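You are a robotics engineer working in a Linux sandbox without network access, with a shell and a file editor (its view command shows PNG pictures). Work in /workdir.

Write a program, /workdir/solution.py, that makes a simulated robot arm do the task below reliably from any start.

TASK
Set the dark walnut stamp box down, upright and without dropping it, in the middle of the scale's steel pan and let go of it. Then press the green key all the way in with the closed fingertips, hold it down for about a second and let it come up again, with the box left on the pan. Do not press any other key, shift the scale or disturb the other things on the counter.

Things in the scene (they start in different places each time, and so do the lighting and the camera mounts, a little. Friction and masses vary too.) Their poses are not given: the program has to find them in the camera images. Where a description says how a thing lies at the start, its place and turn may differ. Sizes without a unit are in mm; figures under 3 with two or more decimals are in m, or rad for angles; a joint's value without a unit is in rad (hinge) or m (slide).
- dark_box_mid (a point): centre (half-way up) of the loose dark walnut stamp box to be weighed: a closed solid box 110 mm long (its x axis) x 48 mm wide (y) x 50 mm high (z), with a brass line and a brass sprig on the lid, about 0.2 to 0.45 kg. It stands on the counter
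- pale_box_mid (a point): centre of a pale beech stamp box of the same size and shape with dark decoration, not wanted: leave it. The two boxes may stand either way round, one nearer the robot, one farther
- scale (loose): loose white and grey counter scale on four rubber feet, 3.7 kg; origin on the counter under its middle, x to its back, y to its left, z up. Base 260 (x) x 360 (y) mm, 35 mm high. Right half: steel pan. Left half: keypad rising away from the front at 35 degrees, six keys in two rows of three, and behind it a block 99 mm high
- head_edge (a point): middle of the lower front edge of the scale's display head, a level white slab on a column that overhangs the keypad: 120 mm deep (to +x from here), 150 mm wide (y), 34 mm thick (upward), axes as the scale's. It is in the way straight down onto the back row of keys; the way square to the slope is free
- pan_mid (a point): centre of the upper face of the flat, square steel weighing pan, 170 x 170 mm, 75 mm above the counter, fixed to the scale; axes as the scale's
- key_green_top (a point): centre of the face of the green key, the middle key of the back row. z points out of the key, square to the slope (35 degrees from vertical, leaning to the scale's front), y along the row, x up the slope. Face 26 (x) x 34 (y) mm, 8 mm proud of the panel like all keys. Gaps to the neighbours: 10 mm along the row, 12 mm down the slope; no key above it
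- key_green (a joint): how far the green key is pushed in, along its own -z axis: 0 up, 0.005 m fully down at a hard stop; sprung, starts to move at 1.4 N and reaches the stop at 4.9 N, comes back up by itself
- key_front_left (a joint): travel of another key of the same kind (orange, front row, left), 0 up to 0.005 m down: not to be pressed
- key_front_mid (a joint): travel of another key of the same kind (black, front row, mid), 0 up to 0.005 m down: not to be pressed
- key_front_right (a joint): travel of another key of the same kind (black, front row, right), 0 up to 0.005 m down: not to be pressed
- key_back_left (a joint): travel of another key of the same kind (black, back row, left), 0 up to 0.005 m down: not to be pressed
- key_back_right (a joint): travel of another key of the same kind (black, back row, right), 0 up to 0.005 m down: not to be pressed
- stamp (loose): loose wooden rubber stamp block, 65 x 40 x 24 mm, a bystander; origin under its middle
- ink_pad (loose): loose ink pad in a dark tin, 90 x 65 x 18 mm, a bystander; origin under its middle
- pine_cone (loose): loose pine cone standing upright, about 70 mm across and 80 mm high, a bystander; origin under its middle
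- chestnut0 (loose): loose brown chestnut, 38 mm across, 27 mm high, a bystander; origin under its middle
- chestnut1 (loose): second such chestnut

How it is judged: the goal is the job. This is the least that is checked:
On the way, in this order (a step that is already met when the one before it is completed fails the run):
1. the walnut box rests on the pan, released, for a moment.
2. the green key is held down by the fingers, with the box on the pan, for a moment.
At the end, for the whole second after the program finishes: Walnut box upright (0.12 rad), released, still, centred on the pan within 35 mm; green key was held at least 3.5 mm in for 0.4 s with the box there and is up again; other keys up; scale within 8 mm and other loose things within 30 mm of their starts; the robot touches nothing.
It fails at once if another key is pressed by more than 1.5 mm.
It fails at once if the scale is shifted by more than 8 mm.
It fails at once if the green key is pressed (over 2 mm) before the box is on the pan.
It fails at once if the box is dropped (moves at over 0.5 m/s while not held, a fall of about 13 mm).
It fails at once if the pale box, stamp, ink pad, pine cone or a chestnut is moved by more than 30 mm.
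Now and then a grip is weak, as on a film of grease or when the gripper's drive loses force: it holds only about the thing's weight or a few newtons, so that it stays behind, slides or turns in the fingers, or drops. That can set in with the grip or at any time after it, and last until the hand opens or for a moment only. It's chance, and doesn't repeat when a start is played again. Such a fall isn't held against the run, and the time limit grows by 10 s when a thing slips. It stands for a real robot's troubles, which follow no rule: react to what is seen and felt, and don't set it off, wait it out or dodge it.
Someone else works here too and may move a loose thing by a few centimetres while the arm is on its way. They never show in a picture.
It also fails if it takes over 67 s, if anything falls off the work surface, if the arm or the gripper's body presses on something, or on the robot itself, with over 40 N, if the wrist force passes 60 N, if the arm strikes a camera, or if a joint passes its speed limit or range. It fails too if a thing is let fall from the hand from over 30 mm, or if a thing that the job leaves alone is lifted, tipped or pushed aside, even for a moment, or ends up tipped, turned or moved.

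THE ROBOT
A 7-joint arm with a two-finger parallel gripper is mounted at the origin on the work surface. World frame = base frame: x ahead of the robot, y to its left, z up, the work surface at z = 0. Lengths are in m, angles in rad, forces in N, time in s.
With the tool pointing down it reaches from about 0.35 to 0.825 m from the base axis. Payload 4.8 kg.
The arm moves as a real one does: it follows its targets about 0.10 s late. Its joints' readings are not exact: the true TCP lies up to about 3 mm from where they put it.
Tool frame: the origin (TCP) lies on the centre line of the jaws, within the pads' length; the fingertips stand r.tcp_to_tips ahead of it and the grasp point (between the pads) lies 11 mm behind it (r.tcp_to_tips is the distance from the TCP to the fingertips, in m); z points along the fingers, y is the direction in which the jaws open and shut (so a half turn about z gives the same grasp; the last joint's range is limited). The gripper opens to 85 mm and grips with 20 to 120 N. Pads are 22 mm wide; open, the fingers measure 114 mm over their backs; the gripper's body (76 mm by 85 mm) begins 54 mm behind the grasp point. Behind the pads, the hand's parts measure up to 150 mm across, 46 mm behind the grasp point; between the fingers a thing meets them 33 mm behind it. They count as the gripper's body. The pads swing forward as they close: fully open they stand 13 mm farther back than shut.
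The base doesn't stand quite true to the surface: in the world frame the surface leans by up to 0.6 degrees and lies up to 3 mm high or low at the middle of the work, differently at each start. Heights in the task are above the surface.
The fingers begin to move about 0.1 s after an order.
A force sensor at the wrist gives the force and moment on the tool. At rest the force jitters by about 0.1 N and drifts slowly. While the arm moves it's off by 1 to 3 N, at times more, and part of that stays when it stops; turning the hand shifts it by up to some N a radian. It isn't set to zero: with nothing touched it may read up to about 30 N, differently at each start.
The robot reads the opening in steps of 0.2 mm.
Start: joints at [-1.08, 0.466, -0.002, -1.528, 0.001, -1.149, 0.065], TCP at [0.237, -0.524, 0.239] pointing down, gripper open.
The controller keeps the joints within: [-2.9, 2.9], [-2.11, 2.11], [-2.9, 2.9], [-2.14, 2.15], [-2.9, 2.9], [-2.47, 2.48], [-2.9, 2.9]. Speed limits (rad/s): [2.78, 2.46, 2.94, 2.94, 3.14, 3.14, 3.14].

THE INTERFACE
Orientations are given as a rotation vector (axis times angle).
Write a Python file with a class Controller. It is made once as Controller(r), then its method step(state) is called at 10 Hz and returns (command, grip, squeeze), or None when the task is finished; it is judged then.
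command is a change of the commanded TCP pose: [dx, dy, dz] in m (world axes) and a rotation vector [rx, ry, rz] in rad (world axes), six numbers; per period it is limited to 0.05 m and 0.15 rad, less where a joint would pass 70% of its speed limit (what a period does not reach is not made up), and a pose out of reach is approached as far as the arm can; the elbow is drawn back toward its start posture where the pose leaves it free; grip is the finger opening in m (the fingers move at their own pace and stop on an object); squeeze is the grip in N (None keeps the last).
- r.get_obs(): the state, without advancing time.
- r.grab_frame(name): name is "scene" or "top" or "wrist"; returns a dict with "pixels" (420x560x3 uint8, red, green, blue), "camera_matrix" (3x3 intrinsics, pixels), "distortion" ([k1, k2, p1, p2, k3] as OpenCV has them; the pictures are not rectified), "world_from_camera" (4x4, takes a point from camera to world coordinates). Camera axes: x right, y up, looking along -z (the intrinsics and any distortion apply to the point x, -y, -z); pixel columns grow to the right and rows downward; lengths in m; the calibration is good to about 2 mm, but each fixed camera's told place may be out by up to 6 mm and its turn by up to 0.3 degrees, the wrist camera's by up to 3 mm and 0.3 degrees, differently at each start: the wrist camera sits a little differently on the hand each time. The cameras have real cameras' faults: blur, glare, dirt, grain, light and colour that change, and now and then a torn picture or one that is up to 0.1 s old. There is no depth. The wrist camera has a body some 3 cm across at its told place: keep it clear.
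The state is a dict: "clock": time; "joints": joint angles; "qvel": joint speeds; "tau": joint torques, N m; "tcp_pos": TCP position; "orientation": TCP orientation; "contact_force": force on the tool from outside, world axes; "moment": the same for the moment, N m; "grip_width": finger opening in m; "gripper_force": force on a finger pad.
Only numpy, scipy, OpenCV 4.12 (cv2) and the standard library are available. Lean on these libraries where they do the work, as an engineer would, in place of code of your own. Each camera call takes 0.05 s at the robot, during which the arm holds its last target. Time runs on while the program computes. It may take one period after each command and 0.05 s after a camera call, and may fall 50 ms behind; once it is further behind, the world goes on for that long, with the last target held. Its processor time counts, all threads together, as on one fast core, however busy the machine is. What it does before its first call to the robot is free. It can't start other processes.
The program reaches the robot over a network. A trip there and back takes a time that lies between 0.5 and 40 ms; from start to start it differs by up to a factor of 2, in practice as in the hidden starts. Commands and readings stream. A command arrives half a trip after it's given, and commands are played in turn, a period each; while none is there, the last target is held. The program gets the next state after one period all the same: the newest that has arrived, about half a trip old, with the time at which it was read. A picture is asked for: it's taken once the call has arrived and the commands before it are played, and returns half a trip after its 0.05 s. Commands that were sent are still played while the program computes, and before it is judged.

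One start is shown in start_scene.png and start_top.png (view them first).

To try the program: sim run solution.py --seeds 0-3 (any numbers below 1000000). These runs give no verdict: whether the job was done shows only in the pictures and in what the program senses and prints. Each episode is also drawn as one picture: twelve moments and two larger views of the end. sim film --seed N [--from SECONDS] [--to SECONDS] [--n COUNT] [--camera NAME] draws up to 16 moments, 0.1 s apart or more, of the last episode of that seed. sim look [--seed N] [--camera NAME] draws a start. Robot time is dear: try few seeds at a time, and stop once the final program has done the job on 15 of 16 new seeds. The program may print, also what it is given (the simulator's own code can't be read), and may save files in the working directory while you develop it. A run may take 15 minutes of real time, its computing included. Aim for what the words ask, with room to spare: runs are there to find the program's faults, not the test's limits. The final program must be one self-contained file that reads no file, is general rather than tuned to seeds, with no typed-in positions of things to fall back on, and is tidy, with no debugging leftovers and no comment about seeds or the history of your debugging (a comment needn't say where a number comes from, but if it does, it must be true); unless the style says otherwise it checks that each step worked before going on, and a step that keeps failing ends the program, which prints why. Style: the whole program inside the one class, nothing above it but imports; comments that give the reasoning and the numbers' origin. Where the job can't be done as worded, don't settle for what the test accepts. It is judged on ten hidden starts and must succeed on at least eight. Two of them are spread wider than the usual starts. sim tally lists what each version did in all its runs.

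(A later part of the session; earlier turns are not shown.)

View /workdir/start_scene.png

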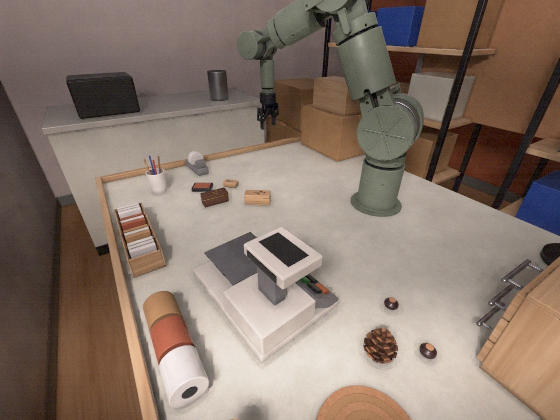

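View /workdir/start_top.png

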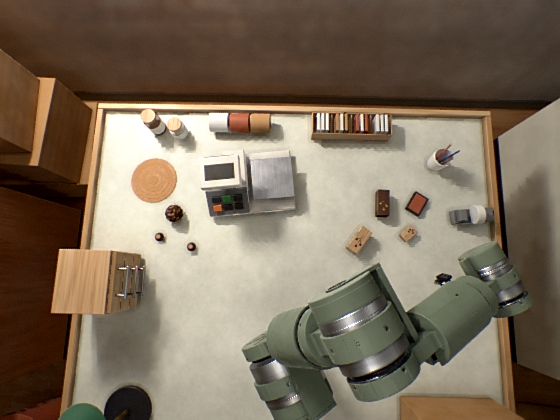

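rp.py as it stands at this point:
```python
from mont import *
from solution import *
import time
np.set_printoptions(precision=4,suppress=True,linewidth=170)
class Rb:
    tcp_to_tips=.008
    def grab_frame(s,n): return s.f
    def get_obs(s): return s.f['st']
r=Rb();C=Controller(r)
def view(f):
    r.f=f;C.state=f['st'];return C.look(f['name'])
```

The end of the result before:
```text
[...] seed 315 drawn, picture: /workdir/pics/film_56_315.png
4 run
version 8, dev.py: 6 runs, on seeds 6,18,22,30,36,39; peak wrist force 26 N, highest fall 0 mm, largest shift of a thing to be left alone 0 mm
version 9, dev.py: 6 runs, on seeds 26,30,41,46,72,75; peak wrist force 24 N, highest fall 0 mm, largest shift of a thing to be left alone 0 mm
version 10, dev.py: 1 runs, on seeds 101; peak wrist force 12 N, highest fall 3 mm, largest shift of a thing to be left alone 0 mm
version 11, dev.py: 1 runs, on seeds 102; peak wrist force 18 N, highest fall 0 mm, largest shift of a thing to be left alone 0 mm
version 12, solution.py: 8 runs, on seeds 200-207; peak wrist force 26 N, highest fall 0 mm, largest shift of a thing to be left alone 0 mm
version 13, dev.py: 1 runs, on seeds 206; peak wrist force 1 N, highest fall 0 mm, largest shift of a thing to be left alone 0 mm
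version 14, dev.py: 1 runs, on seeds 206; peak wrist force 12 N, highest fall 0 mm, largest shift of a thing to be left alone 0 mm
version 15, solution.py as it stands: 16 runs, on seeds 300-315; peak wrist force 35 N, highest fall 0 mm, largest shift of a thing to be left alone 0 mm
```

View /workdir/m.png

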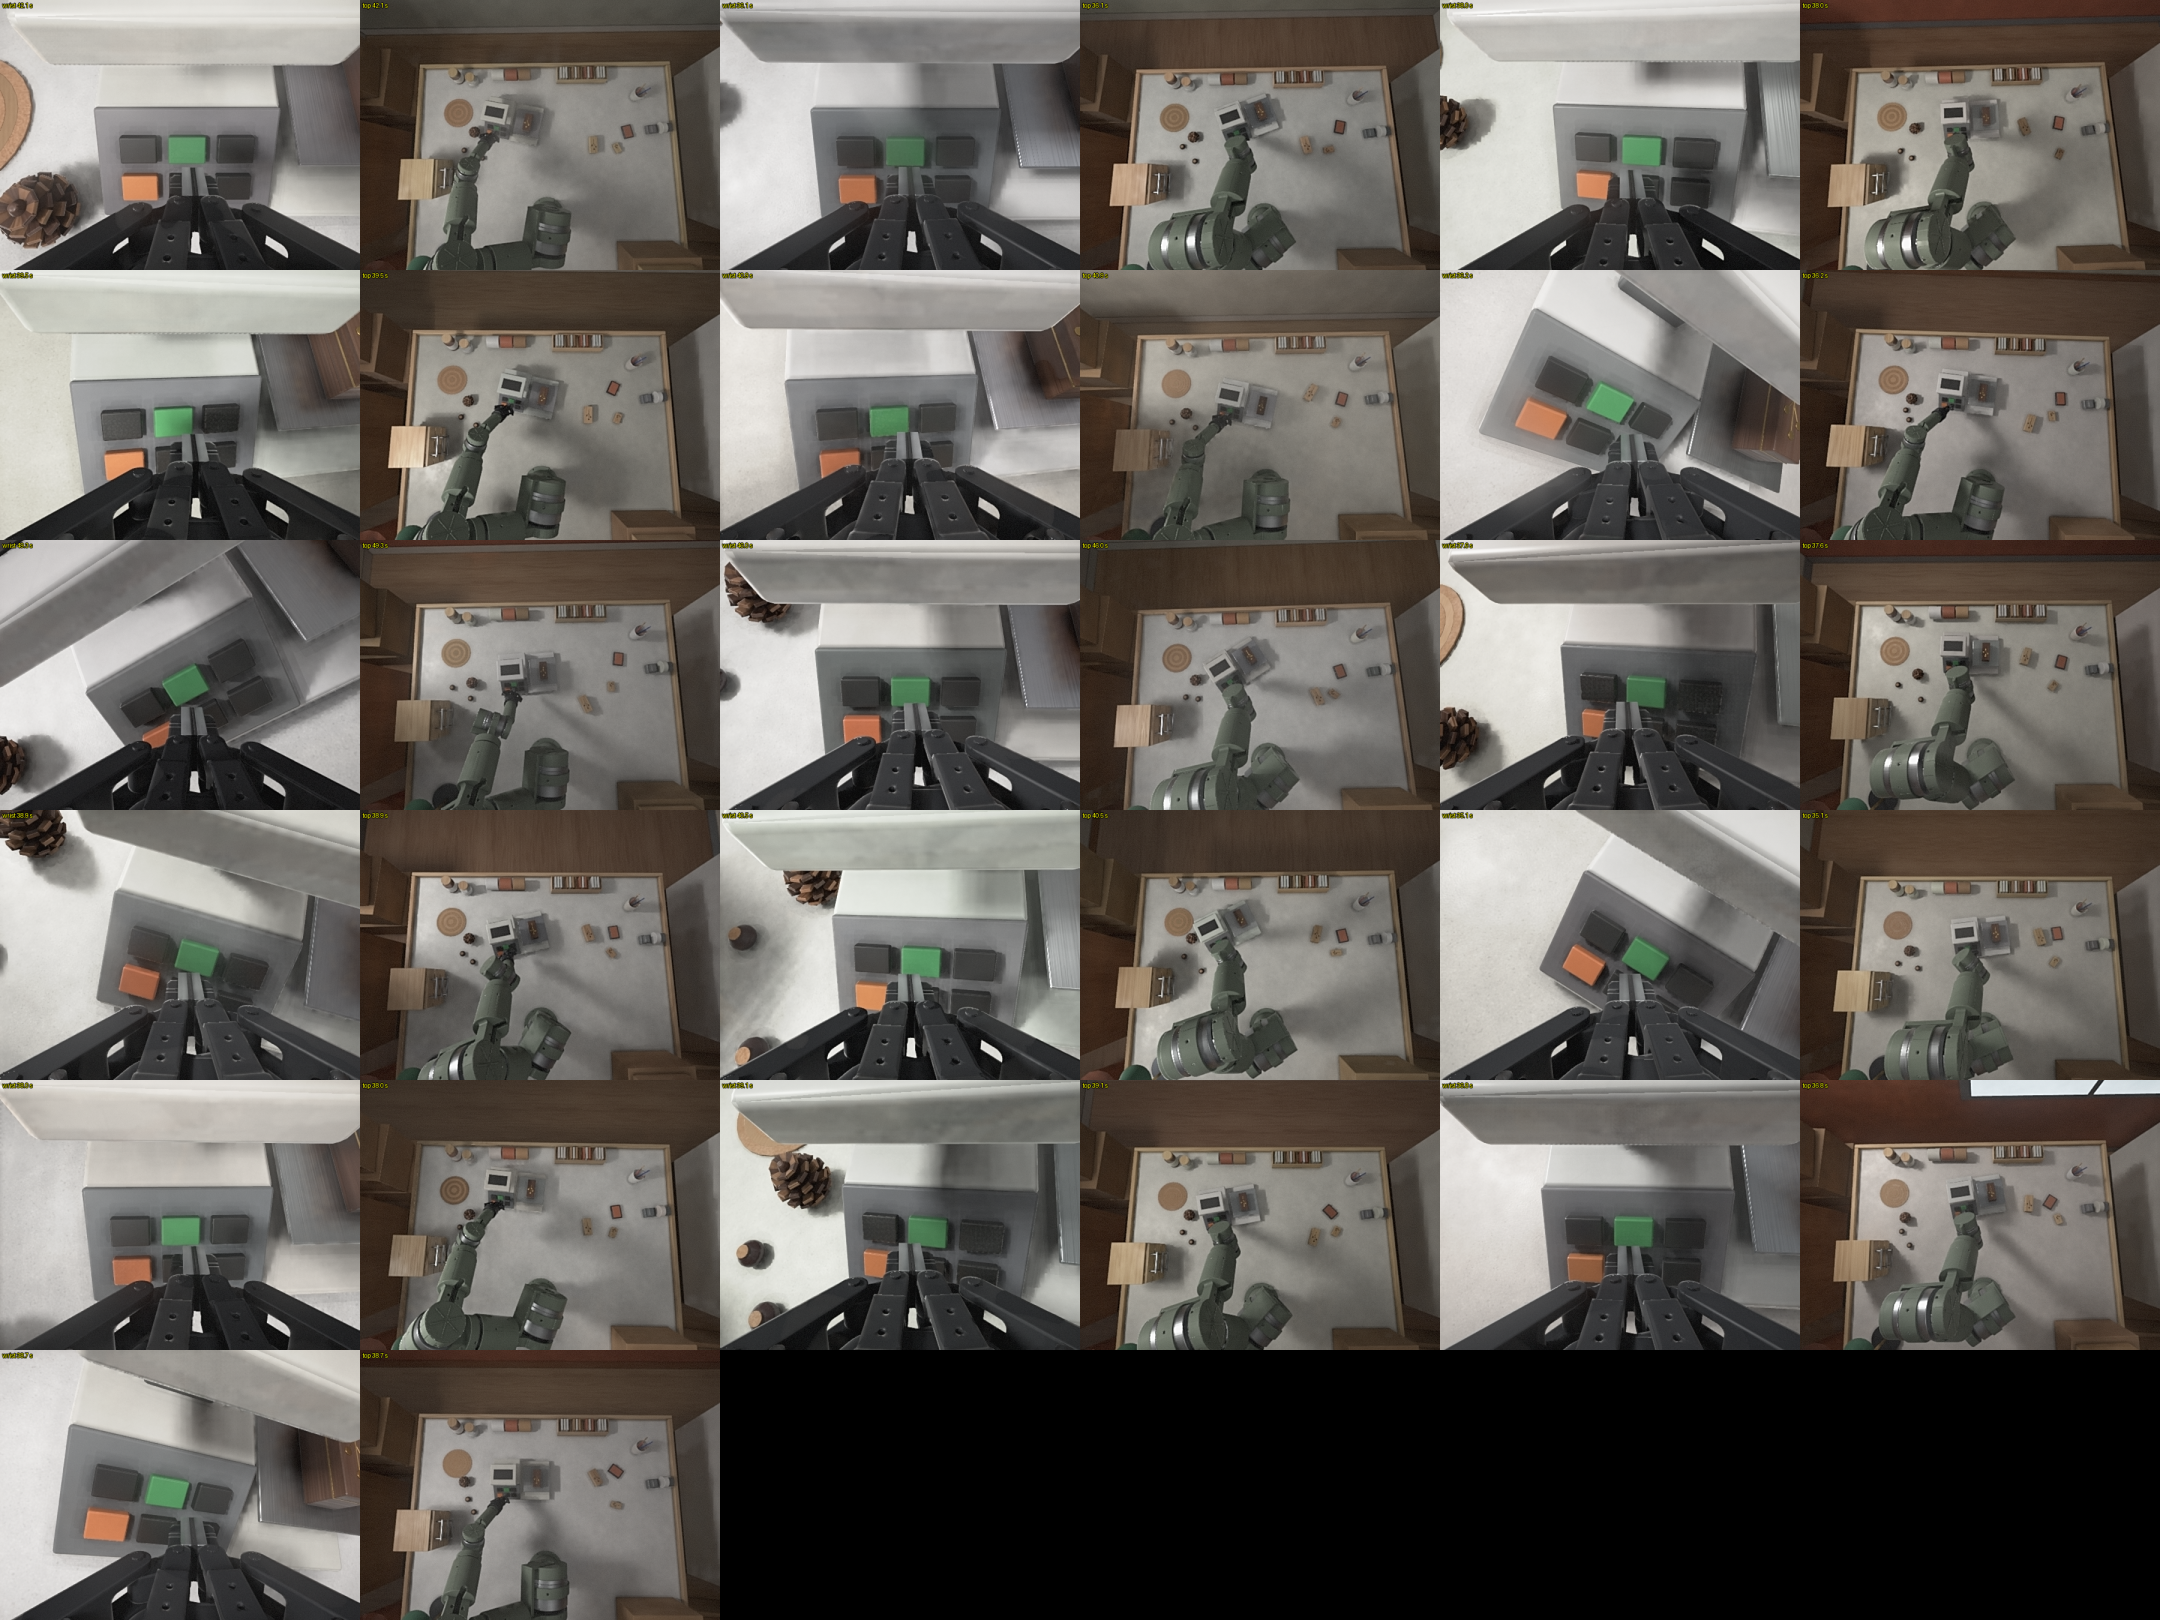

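```bash
cd /workdir; cat > t11.py <<'E'
from rp import *
fr,l=load('215667375');C.scale=np.array([0.6447,0.0318,-0.0063,0.0751])
v=view(fr[4]);b=C.find_box(v,True,np.array([.54,-.358]),.05,-.006);C.neighbours=C.find_neighbours(v,b)
b=C.find_box(view(fr[6]),True,np.array([.528,-.337]),.03,-.006);print('room',C.plan_grasp(b)[4],b.pose)
view(fr[7]);C.position,C.rotation=C.tcp();g=C.slide_free(b)
try:
    while True:
        next(g);C.state=dict(C.state,tcp_pos=C.position,orientation=C.rotation.as_rotvec())
except StopIteration as e: print(e.value,b.pose,[(n.pose[:2],n.size) for n in C.neighbours])
E
python3 t11.py; grep -n -i -E "seed|debug|open\(|pickle" solution.py; grep -n -E "^[^ ]" solution.py; wc -l solution.py; sim tally | tail -1
```

```text
room -0.004079962047563425 [ 0.5321 -0.3355 -0.0022  0.2992]
False [ 0.5321 -0.3355 -0.0022  0.2992] [(array([ 0.4953, -0.2857]), array([0.11 , 0.048, 0.05 ])), (array([ 0.4972, -0.2867]), array([0.11 , 0.048, 0.05 ])), (array([ 0.4085, -0.4793]), array([0.065, 0.04 , 0.024])), (array([ 0.6123, -0.5578]), array([0.09 , 0.065, 0.018]))]
1:import itertools
2:from types import SimpleNamespace
4:import cv2
5:import numpy as np
6:from scipy.optimize import least_squares
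7:from scipy.spatial.transform import Rotation
10:class Controller:
974 solution.py
version 15, solution.py as it stands: 16 runs, on seeds 300-315; peak wrist force 35 N, highest fall 0 mm, largest shift of a thing to be left alone 0 mm
```

```bash
cd /workdir; cat >> t11.py <<'E'
rot=C.pointing_down(C.outward(b.pose[3],b.pose));x,y,_=((C.obstacles(b)-b.pose[:3])@rot.as_matrix()).T
for a in np.arange(-.1,.1,.02): m=abs(x-a)<.01;print(round(a,2),np.abs(y[m]).min(initial=1))
for d in (.04,.05,.06,.07,.08):
    g=b.pose+np.r_[d*rot.apply([1,0,0]),0];c,*_,room=C.plan_grasp(SimpleNamespace(pose=g));print(d,room,np.hypot(*(c-g[:3])[:2]))
E
python3 t11.py; sed -n '/def slide_free/,/def obstacles/p' solution.py
```

```text
room -0.004079962047563425 [ 0.5321 -0.3355 -0.0022  0.2992]
False [ 0.5321 -0.3355 -0.0022  0.2992] [(array([ 0.4953, -0.2857]), array([0.11 , 0.048, 0.05 ])), (array([ 0.4972, -0.2867]), array([0.11 , 0.048, 0.05 ])), (array([ 0.4085, -0.4793]), array([0.065, 0.04 , 0.024])), (array([ 0.6123, -0.5578]), array([0.09 , 0.065, 0.018]))]
-0.1 1.0
-0.08 0.029736148562532826
-0.06 0.02992698210516205
-0.04 0.03107198336093729
-0.02 0.03221698461671261
0.0 0.03336198587248786
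0.02 0.034506987128263146
0.04 0.0356519883840384
0.06 0.16646114632912717
0.08 0.14545790592668317
0.04 0.10922521190288963 0.019999999999999997
0.05 0.10967867309813091 0.007999999999999953
0.06 0.1092252119028896 0.0
0.07 0.10695790592668315 0.0
0.08 0.10469059995047673 0.0
    def slide_free(self, box):
        """Pushes a hemmed-in box lengthwise into the open; False if neither way is clear."""
        rotation = self.pointing_down(self.outward(box.pose[3], box.pose))
        lengthwise = rotation.apply([1.0, 0, 0])
        self.opening = self.OPEN
        yield from self.travel(box.pose[:3] + [0, 0, 0.27], rotation)
        view = self.look("wrist")
        # The ink pad is too low to meet a finger, but it would meet the sliding box.
        tins = self.find_blocks(view, self.INK_PAD, self.DARK, box.pose[2], box.pose, 0.22, 4)
        self.neighbours += self.find_neighbours(view, box, 0.2)
        self.neighbours += [tin for tin in tins if tin.support > 0.55
                            and all(self.apart(tin, other) > 0.045 for other in [box] + self.neighbours
                                    if other.size is self.BOX)]
        x, y, _ = np.transpose((self.obstacles(box) - box.pose[:3]) @ rotation.as_matrix())
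        half_length, half_width = self.BOX[:2] / 2

        def clearance(rear, front):
            beyond = np.maximum(np.maximum(rear - x, x - front), 0)
            return np.hypot(beyond, np.maximum(np.abs(y) - half_width, 0)).min(initial=1.0)

        # The lane, with 40 mm behind the box for the fingers, may be no tighter than it is now.
        needed = max(min(clearance(-half_length, half_length), 0.007) - 0.001, 0.002)
        for distance, way in itertools.product(np.arange(0.03, 0.115, 0.01), (1, -1)):
            goal = box.pose + np.r_[way * distance * lengthwise, 0]
            centre, *_, room = self.plan_grasp(SimpleNamespace(pose=goal))
            lane = sorted([-way * (half_length + 0.04), way * (half_length + distance + 0.01)])
            if (room > 0.012 and np.hypot(*(centre - goal[:3])[:2]) < 0.014 and clearance(*lane) > needed
                    and 0.38 < np.hypot(*goal[:2]) < 0.8):
                break
        else:
            return False
        print("Sliding the box clear of its neighbour.")
        # Slightly parted, the fingers stay within the box's width and push it straight.
        self.opening = 0.010
        gap = 0.010
        behind = box.pose[:3] - way * (half_length + self.PAD_WIDTH / 2 + gap) * lengthwise + [0, 0, 0.035]
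        yield from self.move(behind + [0, 0, 0.04], rotation, speed=0.25)
        yield from self.settle(0.003)
        if not (yield from self.move(behind, rotation, speed=0.05, force=6.0)):
            yield from self.move(behind + way * (distance + gap) * lengthwise, rotation, speed=0.07, force=15.0)
            yield from self.move(self.position - way * 0.006 * lengthwise, rotation)
            box.pose = goal
        yield from self.rise(0.05)
        return True

    def obstacles(self, box):
```

```bash
cd /workdir && grep -n "def " solution.py && sed -n '/def slide_free/,/^    def [a-z_]*(/p' solution.py && cat t11.py
```

```text
67:    def __init__(self, r):
79:    def step(self, state):
92:    def job(self):
116:    def is_on_scale(self, level):
119:    def off_centre(self, box):
122:    def is_centred(self, box):
128:    def spot_scale(self):
137:    def survey_scale(self):
154:    def search_box(self, last):
171:    def likely_places(self, last):
180:        def doubt(block):
196:    def transfer(self, box):
245:    def grasp(self, box):
292:    def slide_free(self, box):
308:        def clearance(rear, front):
337:    def obstacles(self, box):
346:    def plan_grasp(self, box):
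356:        def room_at(along):
370:    def hand_is_empty(self):
373:    def grip_is_weak(self):
376:    def set_down(self, height, slipped):
404:    def press_key(self):
406:            def pose_at(out, up=0.0):
440:    def push_and_hold(self, face):
465:    def plan_press(self):
515:    def hand_shape(self):
524:    def inverse_kinematics(self, positions, rotations, swing, spin):
548:    def tcp(self):
552:    def pointing_down(yaw, tilt=0.0):
557:    def outward(yaw, place):
562:    def passes_head(self, start, end):
569:    def wait(self, seconds):
573:    def wait_for_fingers(self):
581:    def command(self, position, rotation):
586:    def move(self, position, rotation, speed=0.4, spin=1.1, force=18.0, stop=None):
605:    def rise(self, height):
608:    def travel(self, position, rotation, spin=1.1):
620:    def settle(self, tolerance):
647:    def corners(size, centre=(0, 0, 0)):
652:    def rim(size):
658:    def placed(pose, points):
663:    def apart(one, other):
666:    def key_axes(self):
669:    def scale_parts(self):
671:        def on_keypad(size, centre):
679:    def sprig_shapes(self):
690:    def lid_parts(self, walnut):
699:    def find_scale(self, view, centre, span):
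711:    def fit_scale(self, view, start, reaches):
716:    def find_blocks(self, view, size, cue, level, centre, span, count):
737:    def find_box(self, view, walnut, centre, span, level, yaws=None):
771:    def find_neighbours(self, view, box, span=0.14):
784:    def has_slipped(self, origin, axes):
793:            def place(change, points):
805:    def calibrate_wrist_camera(self):
824:    def look(self, name):
854:    def darkness(self, view):
858:    def plane(xs, ys, z):
862:    def project(view, points):
872:    def pixels_for(view, point, length):
876:    def sample(image, pixels):
880:    def visible(view, pixels):
886:    def rectangles(self, view, image, size, height, centre, span, count):
909:    def outline(self, view, vertices, world, floor=-np.inf):
924:    def edges(self, view, parts, place, pose, reach):
949:    def fit(self, view, parts, start, slack, reaches, place=None):
964:            def misfit(trial):
    def slide_free(self, box):
        """Pushes a hemmed-in box lengthwise into the open; False if neither way is clear."""
        rotation = self.pointing_down(self.outward(box.pose[3], box.pose))
        lengthwise = rotation.apply([1.0, 0, 0])
        self.opening = self.OPEN
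        yield from self.travel(box.pose[:3] + [0, 0, 0.27], rotation)
        view = self.look("wrist")
        # The ink pad is too low to meet a finger, but it would meet the sliding box.
        tins = self.find_blocks(view, self.INK_PAD, self.DARK, box.pose[2], box.pose, 0.22, 4)
        self.neighbours += self.find_neighbours(view, box, 0.2)
        self.neighbours += [tin for tin in tins if tin.support > 0.55
                            and all(self.apart(tin, other) > 0.045 for other in [box] + self.neighbours
                                    if other.size is self.BOX)]
        x, y, _ = np.transpose((self.obstacles(box) - box.pose[:3]) @ rotation.as_matrix())
        half_length, half_width = self.BOX[:2] / 2

        def clearance(rear, front):
            beyond = np.maximum(np.maximum(rear - x, x - front), 0)
            return np.hypot(beyond, np.maximum(np.abs(y) - half_width, 0)).min(initial=1.0)

        # The lane, with 40 mm behind the box for the fingers, may be no tighter than it is now.
        needed = max(min(clearance(-half_length, half_length), 0.007) - 0.001, 0.002)
        for distance, way in itertools.product(np.arange(0.03, 0.115, 0.01), (1, -1)):
            goal = box.pose + np.r_[way * distance * lengthwise, 0]
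            centre, *_, room = self.plan_grasp(SimpleNamespace(pose=goal))
            lane = sorted([-way * (half_length + 0.04), way * (half_length + distance + 0.01)])
            if (room > 0.012 and np.hypot(*(centre - goal[:3])[:2]) < 0.014 and clearance(*lane) > needed
                    and 0.38 < np.hypot(*goal[:2]) < 0.8):
                break
        else:
            return False
        print("Sliding the box clear of its neighbour.")
        # Slightly parted, the fingers stay within the box's width and push it straight.
        self.opening = 0.010
        gap = 0.010
        behind = box.pose[:3] - way * (half_length + self.PAD_WIDTH / 2 + gap) * lengthwise + [0, 0, 0.035]
        yield from self.move(behind + [0, 0, 0.04], rotation, speed=0.25)
        yield from self.settle(0.003)
        if not (yield from self.move(behind, rotation, speed=0.05, force=6.0)):
            yield from self.move(behind + way * (distance + gap) * lengthwise, rotation, speed=0.07, force=15.0)
            yield from self.move(self.position - way * 0.006 * lengthwise, rotation)
            box.pose = goal
        yield from self.rise(0.05)
        return True

    def obstacles(self, box):
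from rp import *
fr,l=load('215667375');C.scale=np.array([0.6447,0.0318,-0.0063,0.0751])
v=view(fr[4]);b=C.find_box(v,True,np.array([.54,-.358]),.05,-.006);C.neighbours=C.find_neighbours(v,b)
b=C.find_box(view(fr[6]),True,np.array([.528,-.337]),.03,-.006);print('room',C.plan_grasp(b)[4],b.pose)
view(fr[7]);C.position,C.rotation=C.tcp();g=C.slide_free(b)
try:
    while True:
        next(g);C.state=dict(C.state,tcp_pos=C.position,orientation=C.rotation.as_rotvec())
except StopIteration as e: print(e.value,b.pose,[(n.pose[:2],n.size) for n in C.neighbours])
rot=C.pointing_down(C.outward(b.pose[3],b.pose));x,y,_=((C.obstacles(b)-b.pose[:3])@rot.as_matrix()).T
for a in np.arange(-.1,.1,.02): m=abs(x-a)<.01;print(round(a,2),np.abs(y[m]).min(initial=1))
for d in (.04,.05,.06,.07,.08):
    g=b.pose+np.r_[d*rot.apply([1,0,0]),0];c,*_,room=C.plan_grasp(SimpleNamespace(pose=g));print(d,room,np.hypot(*(c-g[:3])[:2]))
```

```bash
cd /workdir && cp solution.py v15.py && cat > e_fix.py <<'EOF'
s=open('solution.py').read()
def rep(a,b):
    global s
    assert s.count(a)==1,a
    s=s.replace(a,b)
rep('''        def clearance(rear, front):
            beyond = np.maximum(np.maximum(rear - x, x - front), 0)
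            return np.hypot(beyond, np.maximum(np.abs(y) - half_width, 0)).min(initial=1.0)

        # The lane, with 40 mm behind the box for the fingers, may be no tighter than it is now.
        needed = max(min(clearance(-half_length, half_length), 0.007) - 0.001, 0.002)
''','''        # Slightly parted, the fingers stay within the box's width and push it straight.
        parting = 0.010

        def clearance(way, rear, front, aside):
            beyond = np.maximum(np.maximum(rear - way * x, way * x - front), 0)
            return np.hypot(beyond, np.maximum(np.abs(y) - aside, 0)).min(initial=1.0)

        # The box's lane may be no tighter than its place is now; the fingers take 40 mm behind it.
        needed = max(min(clearance(1, -half_length, half_length, half_width), 0.007) - 0.001, 0.002)
''')
rep('''            lane = sorted([-way * (half_length + 0.04), way * (half_length + distance + 0.01)])
            if (room > 0.012 and np.hypot(*(centre - goal[:3])[:2]) < 0.014 and clearance(*lane) > needed
                    and 0.38 < np.hypot(*goal[:2]) < 0.8):
''','''            if (room > 0.012 and np.hypot(*(centre - goal[:3])[:2]) < 0.014 and 0.38 < np.hypot(*goal[:2]) < 0.8
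                    and clearance(way, -half_length, half_length + distance + 0.01, half_width) > needed
                    and clearance(way, -half_length - 0.04, -half_length, parting / 2 + self.FINGER) > 0.004):
''')
rep('''        # Slightly parted, the fingers stay within the box's width and push it straight.
        self.opening = 0.010
''','''        self.opening = parting
''')
s=s.replace("half_length, half_width = self.BOX[:2] / 2\n\n        # Slightly","half_length, half_width = self.BOX[:2] / 2\n        # Slightly")
open('solution.py','w').write(s)
EOF
python3 e_fix.py && diff v15.py solution.py; python3 t11.py; awk 'length>120' solution.py; sed -n 1,292p solution.py
```

```text
306a307,308
>         # Slightly parted, the fingers stay within the box's width and push it straight.
>         parting = 0.010
308,310c310,312
<         def clearance(rear, front):
<             beyond = np.maximum(np.maximum(rear - x, x - front), 0)
<             return np.hypot(beyond, np.maximum(np.abs(y) - half_width, 0)).min(initial=1.0)
---
>         def clearance(way, rear, front, aside):
>             beyond = np.maximum(np.maximum(rear - way * x, way * x - front), 0)
>             return np.hypot(beyond, np.maximum(np.abs(y) - aside, 0)).min(initial=1.0)
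312,313c314,315
<         # The lane, with 40 mm behind the box for the fingers, may be no tighter than it is now.
<         needed = max(min(clearance(-half_length, half_length), 0.007) - 0.001, 0.002)
---
>         # The box's lane may be no tighter than its place is now; the fingers take 40 mm behind it.
>         needed = max(min(clearance(1, -half_length, half_length, half_width), 0.007) - 0.001, 0.002)
317,319c319,321
<             lane = sorted([-way * (half_length + 0.04), way * (half_length + distance + 0.01)])
<             if (room > 0.012 and np.hypot(*(centre - goal[:3])[:2]) < 0.014 and clearance(*lane) > needed
<                     and 0.38 < np.hypot(*goal[:2]) < 0.8):
---
>             if (room > 0.012 and np.hypot(*(centre - goal[:3])[:2]) < 0.014 and 0.38 < np.hypot(*goal[:2]) < 0.8
>                     and clearance(way, -half_length, half_length + distance + 0.01, half_width) > needed
>                     and clearance(way, -half_length - 0.04, -half_length, parting / 2 + self.FINGER) > 0.004):
324,325c326
<         # Slightly parted, the fingers stay within the box's width and push it straight.
<         self.opening = 0.010
---
>         self.opening = parting
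room -0.004079962047563425 [ 0.5321 -0.3355 -0.0022  0.2992]
Sliding the box clear of its neighbour.
True [ 0.5799 -0.3207 -0.0022  0.2992] [(array([ 0.4953, -0.2857]), array([0.11 , 0.048, 0.05 ])), (array([ 0.4972, -0.2867]), array([0.11 , 0.048, 0.05 ])), (array([ 0.4085, -0.4793]), array([0.065, 0.04 , 0.024])), (array([ 0.6123, -0.5578]), array([0.09 , 0.065, 0.018]))]
-0.1 0.03049948273304973
-0.08 0.03164448398882497
-0.06 0.03278948524460028
-0.04 0.0339344865003755
-0.02 0.03507948775615081
0.0 0.1687957980273992
0.02 0.14772521190288962
0.04 0.14319059995047675
0.06 0.13865598799806383
0.08 0.13412137604565094
0.04 0.10242329397427034 0.0
0.05 0.10015598799806387 0.0
0.06 0.0978886820218574 0.0
0.07 0.09562137604565095 0.0
0.08 0.0933540700694445 0.0
import itertools
from types import SimpleNamespace

import cv2
import numpy as np
from scipy.optimize import least_squares
from scipy.spatial.transform import Rotation


class Controller:
    """Puts the walnut box on the scale's pan, then presses the green key.

    Things are found by fitting the outlines of their known shapes to edges in the pictures,
    which holds up under changing light. The fixed cameras only say where to look; whatever
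    the hand acts on is measured with the wrist camera just before. A thing's pose is
    (x, y, z, yaw) of the point under its middle. The job is a generator that yields one
    command per period; a step that cannot be done raises RuntimeError with the reason.
    """

    PERIOD = 0.1

    # From the task text.
    BOX = np.array([0.110, 0.048, 0.050])
    STAMP = np.array([0.065, 0.040, 0.024])
    INK_PAD = np.array([0.090, 0.065, 0.018])
    BASE = np.array([0.260, 0.360, 0.035])
    PAN_WIDTH = 0.170
    HEAD_SIZE = np.array([0.120, 0.150, 0.034])
    KEY_SIZE = np.array([0.026, 0.034, 0.008])
    KEY_TRAVEL = 0.005
    SLOPE = np.radians(35)
    OPEN = 0.085
    PAD_WIDTH = 0.022
    FINGER = (0.114 - 0.085) / 2

    # The sprig on both lids, measured in wrist pictures: three berries, each on a twig.
    BERRIES = np.array([[-0.0315, 0.0], [-0.0163, -0.0123], [-0.0070, 0.0133]])
    TWIG_ROOTS = np.array([[0.0357, 0.0], [0.0035, 0.0], [0.0115, 0.0]])
    BERRY_RADIUS, TWIG_WIDTH = 0.0052, 0.0018

    # In the scale's frame; measured in wrist pictures, the key's height also by touch.
    KEY = np.array([-0.072, 0.095, 0.090])
    PAN = np.array([0.0, -0.095, 0.075])
    HEAD = np.array([0.001, 0.095, 0.211])
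    DISPLAY = np.array([0.001, 0.095, 0.228])
    DISPLAY_SIZE = np.array([0.060, 0.111, 0.0])
    PANEL = np.array([-0.017, 0.0, -0.008])         # in the green key's frame
    PANEL_SIZE = np.array([0.1115, 0.165, 0.0])

    # The arm: joint axes and the link after each joint, fitted to its joint and TCP readings.
    AXES = np.array([[0, 0, 1], [0, 1, 0], [0, 0, 1], [0, -1, 0], [0, 0, 1], [0, -1, 0], [0, 0, 1.0]])
    LINKS = np.array([[0, 0.1096, 0.3471], [0, 0, 0.4634], [0, -0.0833, 0], [0, 0, 0.4012],
                      [0, -0.0638, 0], [0, 0, 0.3576], [0, 0, 0]])
    LIMITS = np.array([2.9, 2.11, 2.9, 2.14, 2.9, 2.47, 2.9])

    # TCP below the lid: the tips stay about 25 mm up, above the ink pad, and the box hangs
    # with its centre of mass below the pads, where a weak grip turns it least.
    GRASP_DEPTH = 0.021
    # The pads swing forward as they close and push the box onto the counter, the harder the
    # firmer the grip. The lightest grip still holds several times the box's weight; only an
    # off-centre one needs more, once in the air, to resist the twist.
    LIGHT_GRIP, FIRM_GRIP = 20.0, 40.0

    DARK, WARM, GREEN, YELLOW = range(4)            # what sets a part off from its surround
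    FIXED = 1e-6                                    # the slack of a value that a fit may not change

    def __init__(self, r):
        cv2.setNumThreads(1)
        self.r = r
        self.state = None
        self.position = self.rotation = None        # the commanded TCP pose
        self.opening, self.squeeze = self.OPEN, self.LIGHT_GRIP
        self.camera_in_tool = None
        self.camera_shift = 0.0
        self.scale = None
        self.neighbours = []
        self.plan = self.job()

    def step(self, state):
        self.state = state
        try:
            command = next(self.plan)
            return command, self.opening, self.squeeze
        except StopIteration:
            return None
        except RuntimeError as reason:
            print(f"Stopped at {state['clock']:.1f} s: {reason}")
            return None

    # ---------------------------------------------------------------- the job

    def job(self):
        self.position, self.rotation = self.tcp()
        self.calibrate_wrist_camera()
        self.scale = yield from self.spot_scale()
        yield from self.survey_scale()
        box = yield from self.search_box(None)
        tries = 0
        while not self.is_centred(box):
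            tries += 1
            if tries > 5:
                raise RuntimeError("five tries did not get the walnut box into the middle of the pan")
            box, known = yield from self.transfer(box)
            if known and self.is_on_scale(box.pose[2]):
                # Box and scale in one picture show whether it really stands in the middle.
                view = yield from self.survey_scale()
                seen = self.find_box(view, True, box.pose, 0.06, box.pose[2])
                known = seen is not None and self.is_centred(seen)
                box = seen or box
            if not known:
                box = yield from self.search_box(box)
        print(f"The box stands {self.off_centre(box) * 1000:.0f} mm from the middle of the pan.")
        yield from self.press_key()
        print("Done.")

    def is_on_scale(self, level):
        return level > self.scale[2] + self.PAN[2] / 2

    def off_centre(self, box):
        return np.hypot(*(box.pose[:2] - self.placed(self.scale, self.PAN)[:2]))

    def is_centred(self, box):
        # Half the 35 mm allowed, leaving the rest for measuring error.
        return self.is_on_scale(box.pose[2]) and self.off_centre(box) < 0.018

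    # ---------------------------------------------------------------- finding the scale

    def spot_scale(self):
        """Rough pose from a fixed camera; the second one stands in when glare blinds the first."""
        for name in ("top", "scene") * 3:
            pose = self.find_scale(self.look(name), (0.6, 0.0), (0.35, 0.6))
            if pose is not None:
                return pose
            yield from self.wait(0.2)
        raise RuntimeError("the scale is not seen by either fixed camera")

    def survey_scale(self):
        """Measures the scale from above its front, where keypad, display and pan are in view."""
        self.opening = self.OPEN
        for side in (-0.05, -0.09, -0.01):
            spot = self.placed(self.scale, self.KEY + [-0.06, side, 0.255])
            yield from self.travel(spot, self.pointing_down(self.scale[3], tilt=0.35))
            view = self.look("wrist")
            pose = self.fit_scale(view, self.scale, (14, 6, 3, 2))
            if pose is None:
                pose = self.find_scale(view, self.placed(self.scale, self.DISPLAY), 0.15)
            if pose is not None:
                self.scale = pose
                return view
        raise RuntimeError("the wrist camera cannot make out the scale")

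    # ---------------------------------------------------------------- finding the box

    def search_box(self, last):
        """Visits likely places until the wrist camera recognises the walnut box."""
        self.opening = self.OPEN
        for spot, backs in self.likely_places(last):
            rotation = self.pointing_down(self.outward(spot[3], spot))
            # Standing back keeps the box and its neighbours out from behind the fingers; a
            # second viewpoint gets round glare or dirt on the lens.
            for back in backs:
                yield from self.travel(spot[:3] + rotation.apply([-back, 0, -0.20]), rotation)
                view = self.look("wrist")
                boxes = [self.find_box(view, True, spot, 0.17, self.scale[2] + up) for up in (0, self.PAN[2])]
                if any(boxes):
                    box = max(filter(None, boxes), key=lambda found: found.support)
                    self.neighbours = self.find_neighbours(view, box)
                    return box
        raise RuntimeError("the walnut box is not to be seen standing lid up; it may have toppled")

    def likely_places(self, last):
        """Rough poses to look at, each with the distances to stand back by."""
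        if last is not None:
            yield last.pose, (0.04, -0.01)
        view = self.look("top")
        blocks = self.find_blocks(view, self.BOX, self.DARK, self.scale[2], (0.5, -0.1), (0.35, 0.6), 8)
        blocks = [b for b in blocks if b.colour[0] > 1.15 * b.colour[2] and b.support > 0.4
                  and 0.3 < np.hypot(*b.pose[:2]) < 0.85]

        def doubt(block):
            # Walnut shows about 0.4 of the counter's red: beech and ink more, the arm's gaps less.
            # Display, keys and pine cone can pass for it too, so the keypad's side comes last.
            left = Rotation.from_euler("z", -self.scale[3]).apply(block.pose[:3] - self.scale[:3])[1] > 0
            return 1.5 * abs(block.colour[0] - 0.4) - 0.6 * block.support + 0.6 * left

        for block in sorted(blocks, key=doubt)[:2]:
            yield block.pose, (0.04, -0.01)
        # Hidden from above: sweep the middle of the arm's reach, outward from the pan.
        pan = self.placed(self.scale, self.PAN)
        for turn in (-0.45, -0.9, 0.0, -1.3):
            bearing = np.arctan2(pan[1], pan[0]) + turn
            yield np.array([0.58 * np.cos(bearing), 0.58 * np.sin(bearing), 0.10, bearing]), (0.0,)

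    # ---------------------------------------------------------------- moving the box

    def transfer(self, box):
        """One try at taking the box to the pan.

        Returns the box and whether its pose is known: it was set down, on the pan or back where
        it stood, rather than lost. Opening the hand ends a weak grip, so the next try starts afresh.
        """
        box, gripped = yield from self.grasp(box)
        if not gripped:
            return box, False
        start, floor = self.tcp()[0], box.pose[2]
        below = start[2] - floor
        origin = self.rotation.inv().apply(box.pose[:3] - start)
        axes = self.rotation.inv() * Rotation.from_euler("z", box.pose[3])
        pan = self.placed(self.scale, self.PAN)
        rotation = self.pointing_down(self.outward(self.scale[3], pan))
        goal = pan - rotation.apply([origin[0], 0, 0])
        # The box's own footing gives the pan's height better than the distant view of the scale.
        pan_level = floor if self.is_on_scale(floor) else floor + self.PAN[2]
        # 25 mm over the pan clears its rim and keeps a fall short.
        goal[2] = pan_level + below + 0.025
        if self.passes_head(start, goal):
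            goal[2] += self.HEAD[2] + self.HEAD_SIZE[2] / 2 - self.PAN[2]

        # The first 10 mm are slow, as the neighbours are close, and show whether the box follows.
        for height, speed, force in ((self.position[2] + 0.010, 0.04, np.inf), (goal[2], 0.14, 10.0)):
            stopped = yield from self.move(np.r_[self.position[:2], height], self.rotation, speed=speed,
                                           force=force, stop=self.grip_is_weak)
            if abs(origin[0]) > 0.012:
                self.squeeze = self.FIRM_GRIP
            yield from self.wait(0.2)
            slipped = stopped or self.has_slipped(origin, axes)
            if slipped:
                break
        else:
            lifted = self.position, self.rotation
            slipped = yield from self.move(goal, rotation, speed=0.25, force=10.0, stop=self.hand_is_empty)
            if not slipped:
                yield from self.settle(0.008)
                floor, slipped = pan_level, self.has_slipped(origin, axes)
            elif not self.hand_is_empty():
                print("The box met something on its way.")
                yield from self.move(*lifted, speed=0.2, force=np.inf, stop=self.hand_is_empty)
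        if slipped:
            print("The grip on the box did not hold.")
        kept = yield from self.set_down(floor + below, slipped)
        middle = self.position + self.rotation.apply(origin)
        box.pose = np.r_[middle[:2], floor, (self.rotation * axes).as_euler("ZYX")[0]]
        return box, kept

    def grasp(self, box):
        """Hovers just over the lid until two looks agree, as the box may be moved, then grips."""
        self.squeeze = self.LIGHT_GRIP
        for _ in range(4):
            centre, offset, self.opening, rotation, room = self.plan_grasp(box)
            yield from self.move(centre + offset + [0, 0, self.GRASP_DEPTH + 0.028], rotation, speed=0.2)
            yield from self.settle(0.003)
            seen = (self.find_box(self.look("wrist"), True, box.pose, 0.02, box.pose[2], [box.pose[3]])
                    or self.find_box(self.look("wrist"), True, box.pose, 0.07, box.pose[2]))
            if seen is None:
                return box, False
            moved, box = self.apart(seen, box), seen
            # The pale box may have been moved as well; it is the only one as tall as the lid.
            pale = self.find_box(seen.view, False, box.pose, 0.10, box.pose[2])
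            if pale:
                self.neighbours = [pale] + [other for other in self.neighbours if self.apart(pale, other) > 0.04]
            if moved < 0.008:
                break
        centre, offset, opening, rotation, room = self.plan_grasp(box)
        self.opening = opening
        if room < 0.005:
            if (yield from self.slide_free(box)):
                return box, False
            if room < 0.002:
                raise RuntimeError("there is no room for a finger beside the walnut box, nor to slide it free")
            self.opening = opening
            yield from self.move(centre + offset + [0, 0, self.GRASP_DEPTH + 0.028], rotation, speed=0.2)
        yield from self.move(centre + offset + [0, 0, self.GRASP_DEPTH + 0.012], rotation, speed=0.08)
        yield from self.settle(0.001 if room < 0.012 else 0.003)
        blocked = yield from self.move(centre + offset, rotation, speed=0.025 if room < 0.012 else 0.05,
                                       force=6.0)
        if not blocked:
            # The pads land on a hand that has just begun to rise. Its joints then give way to
            # their forward swing, which would otherwise wedge the box against the counter.
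            yield from self.wait(0.2)
            self.opening = self.BOX[1] + 0.004
            yield from self.move(centre + [0, 0, 0.004], rotation, speed=0.015)
            self.opening = 0.0
            yield from self.wait_for_fingers()
            if abs(self.state["grip_width"] - self.BOX[1]) < 0.005:
                return box, True
            self.opening = self.BOX[1] + 0.012
            yield from self.wait_for_fingers()
        print("The fingers missed the box.")
        yield from self.rise(0.06)
        return box, False

    def slide_free(self, box):
```

```bash
cd /workdir && sim run solution.py --seeds 206; sim run solution.py --seeds 400-401; sim tally | tail -30
```

```text
seed 206: ran (49.75 s, 1.62 s of it while the program computed)
  peaks (forces smoothed over 0.04 s; joint_speed as a share of its limit): {'wrist_N': 12.8, 'joint_speed': 0.64}; upsets: ['dark_box was moved 22 mm at 7.2 s']
  printed:
    Sliding the box clear of its neighbour.
    The box stands 3 mm from the middle of the pan.
    The green key was held at its stop for a second with 12 N.
    Done.
seed 206 drawn, picture: /workdir/pics/film_57_206.png
1 run
seed 400: ran (37.42 s, 0.91 s of it while the program computed)
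  peaks (forces smoothed over 0.04 s; joint_speed as a share of its limit): {'wrist_N': 12.17, 'joint_speed': 0.34}
  printed:
    The box stands 6 mm from the middle of the pan.
    The green key was held at its stop for a second with 12 N.
    Done.
seed 401: ran (36.68 s, 0.99 s of it while the program computed)
  peaks (forces smoothed over 0.04 s; joint_speed as a share of its limit): {'wrist_N': 17.86, 'joint_speed': 0.73}; upsets: ['dark_box was moved 19 mm at 7.2 s']
  printed:
    The box stands 6 mm from the middle of the pan.
    The green key was held at its stop for a second with 17 N.
    Done.
seed 400 drawn, picture: /workdir/pics/film_59_400.png
seed 401 drawn, picture: /workdir/pics/film_59_401.png
2 run
versions 1-4: 4 runs
version 5, dev.py: 2 runs, on seeds 8,11; peak wrist force 64 N, highest fall 2 mm, largest shift of a thing to be left alone 3 mm
version 6, dev.py: 4 runs, on seeds 8,11,14,16; peak wrist force 48 N, highest fall 0 mm, largest shift of a thing to be left alone 0 mm
version 7, dev.py: 6 runs, on seeds 6,9,14,18,24,38; peak wrist force 53 N, highest fall 0 mm, largest shift of a thing to be left alone 0 mm
version 8, dev.py: 6 runs, on seeds 6,18,22,30,36,39; peak wrist force 26 N, highest fall 0 mm, largest shift of a thing to be left alone 0 mm
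version 9, dev.py: 6 runs, on seeds 26,30,41,46,72,75; peak wrist force 24 N, highest fall 0 mm, largest shift of a thing to be left alone 0 mm
version 10, dev.py: 1 runs, on seeds 101; peak wrist force 12 N, highest fall 3 mm, largest shift of a thing to be left alone 0 mm
version 11, dev.py: 1 runs, on seeds 102; peak wrist force 18 N, highest fall 0 mm, largest shift of a thing to be left alone 0 mm
version 12, solution.py: 8 runs, on seeds 200-207; peak wrist force 26 N, highest fall 0 mm, largest shift of a thing to be left alone 0 mm
version 13, dev.py: 1 runs, on seeds 206; peak wrist force 1 N, highest fall 0 mm, largest shift of a thing to be left alone 0 mm
version 14, dev.py: 1 runs, on seeds 206; peak wrist force 12 N, highest fall 0 mm, largest shift of a thing to be left alone 0 mm
version 15, solution.py: 16 runs, on seeds 300-315; peak wrist force 35 N, highest fall 0 mm, largest shift of a thing to be left alone 0 mm
version 16, solution.py as it stands: 3 runs, on seeds 206,400-401; peak wrist force 18 N, highest fall 0 mm, largest shift of a thing to be left alone 0 mm
```

View /workdir/pics/film_57_206.png

View /workdir/pics/film_59_400.png

View /workdir/pics/film_59_401.png

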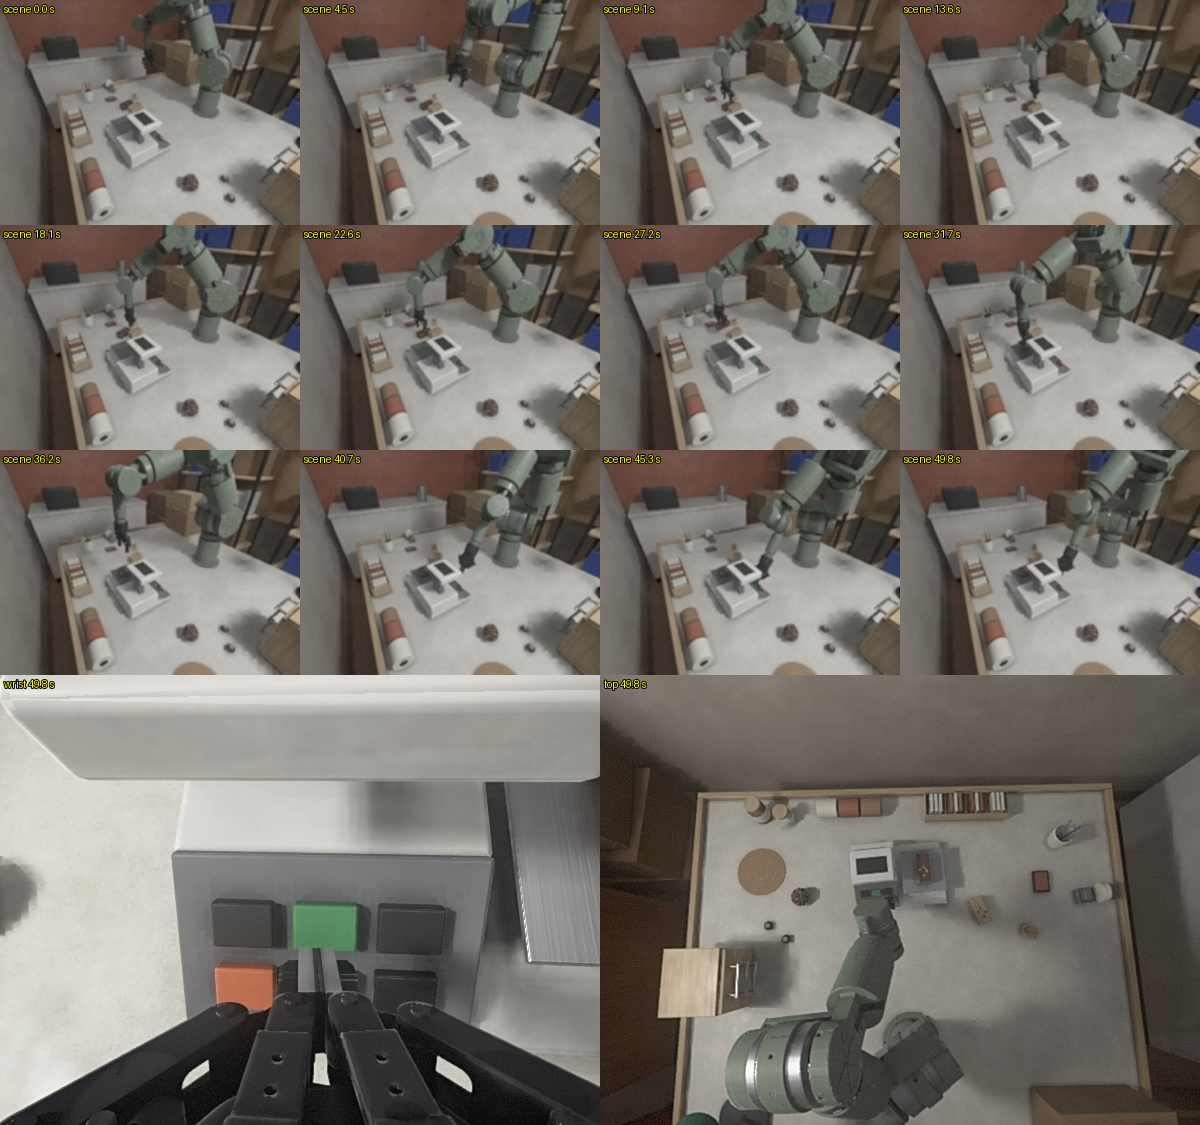

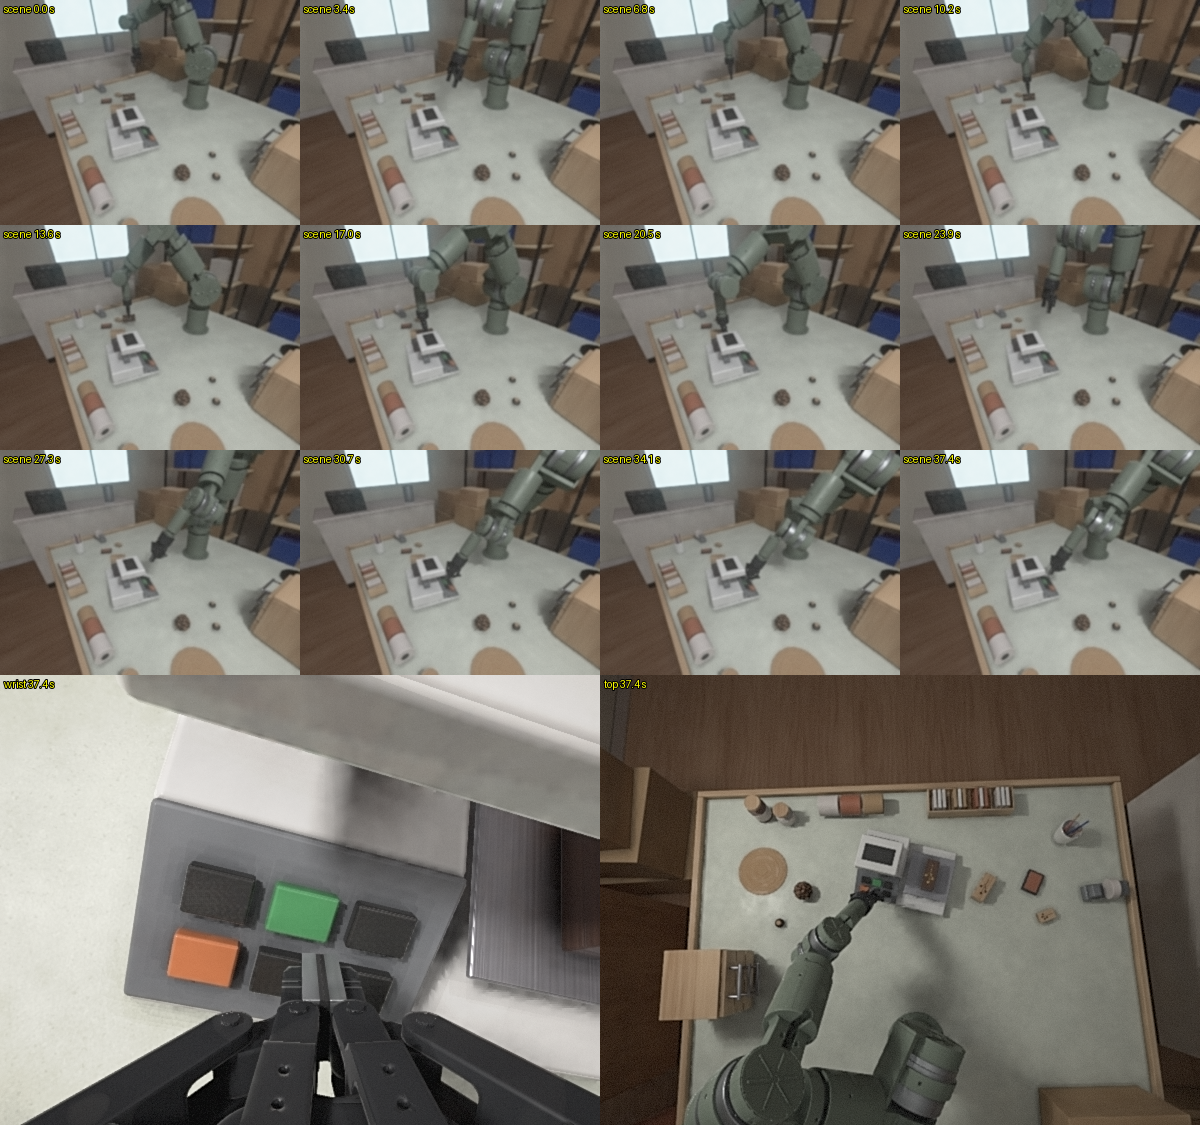

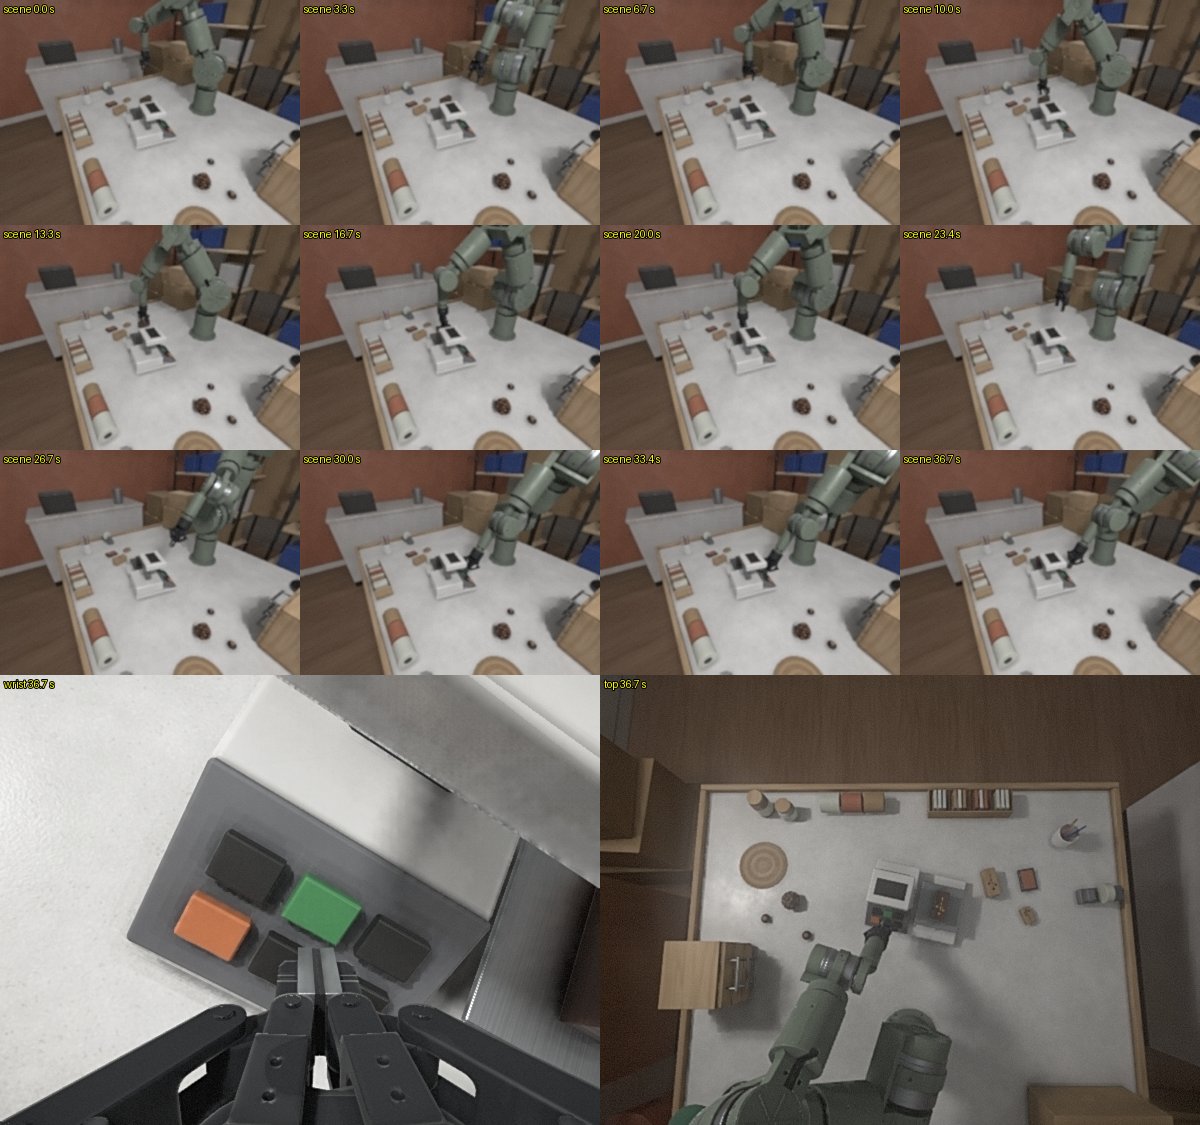

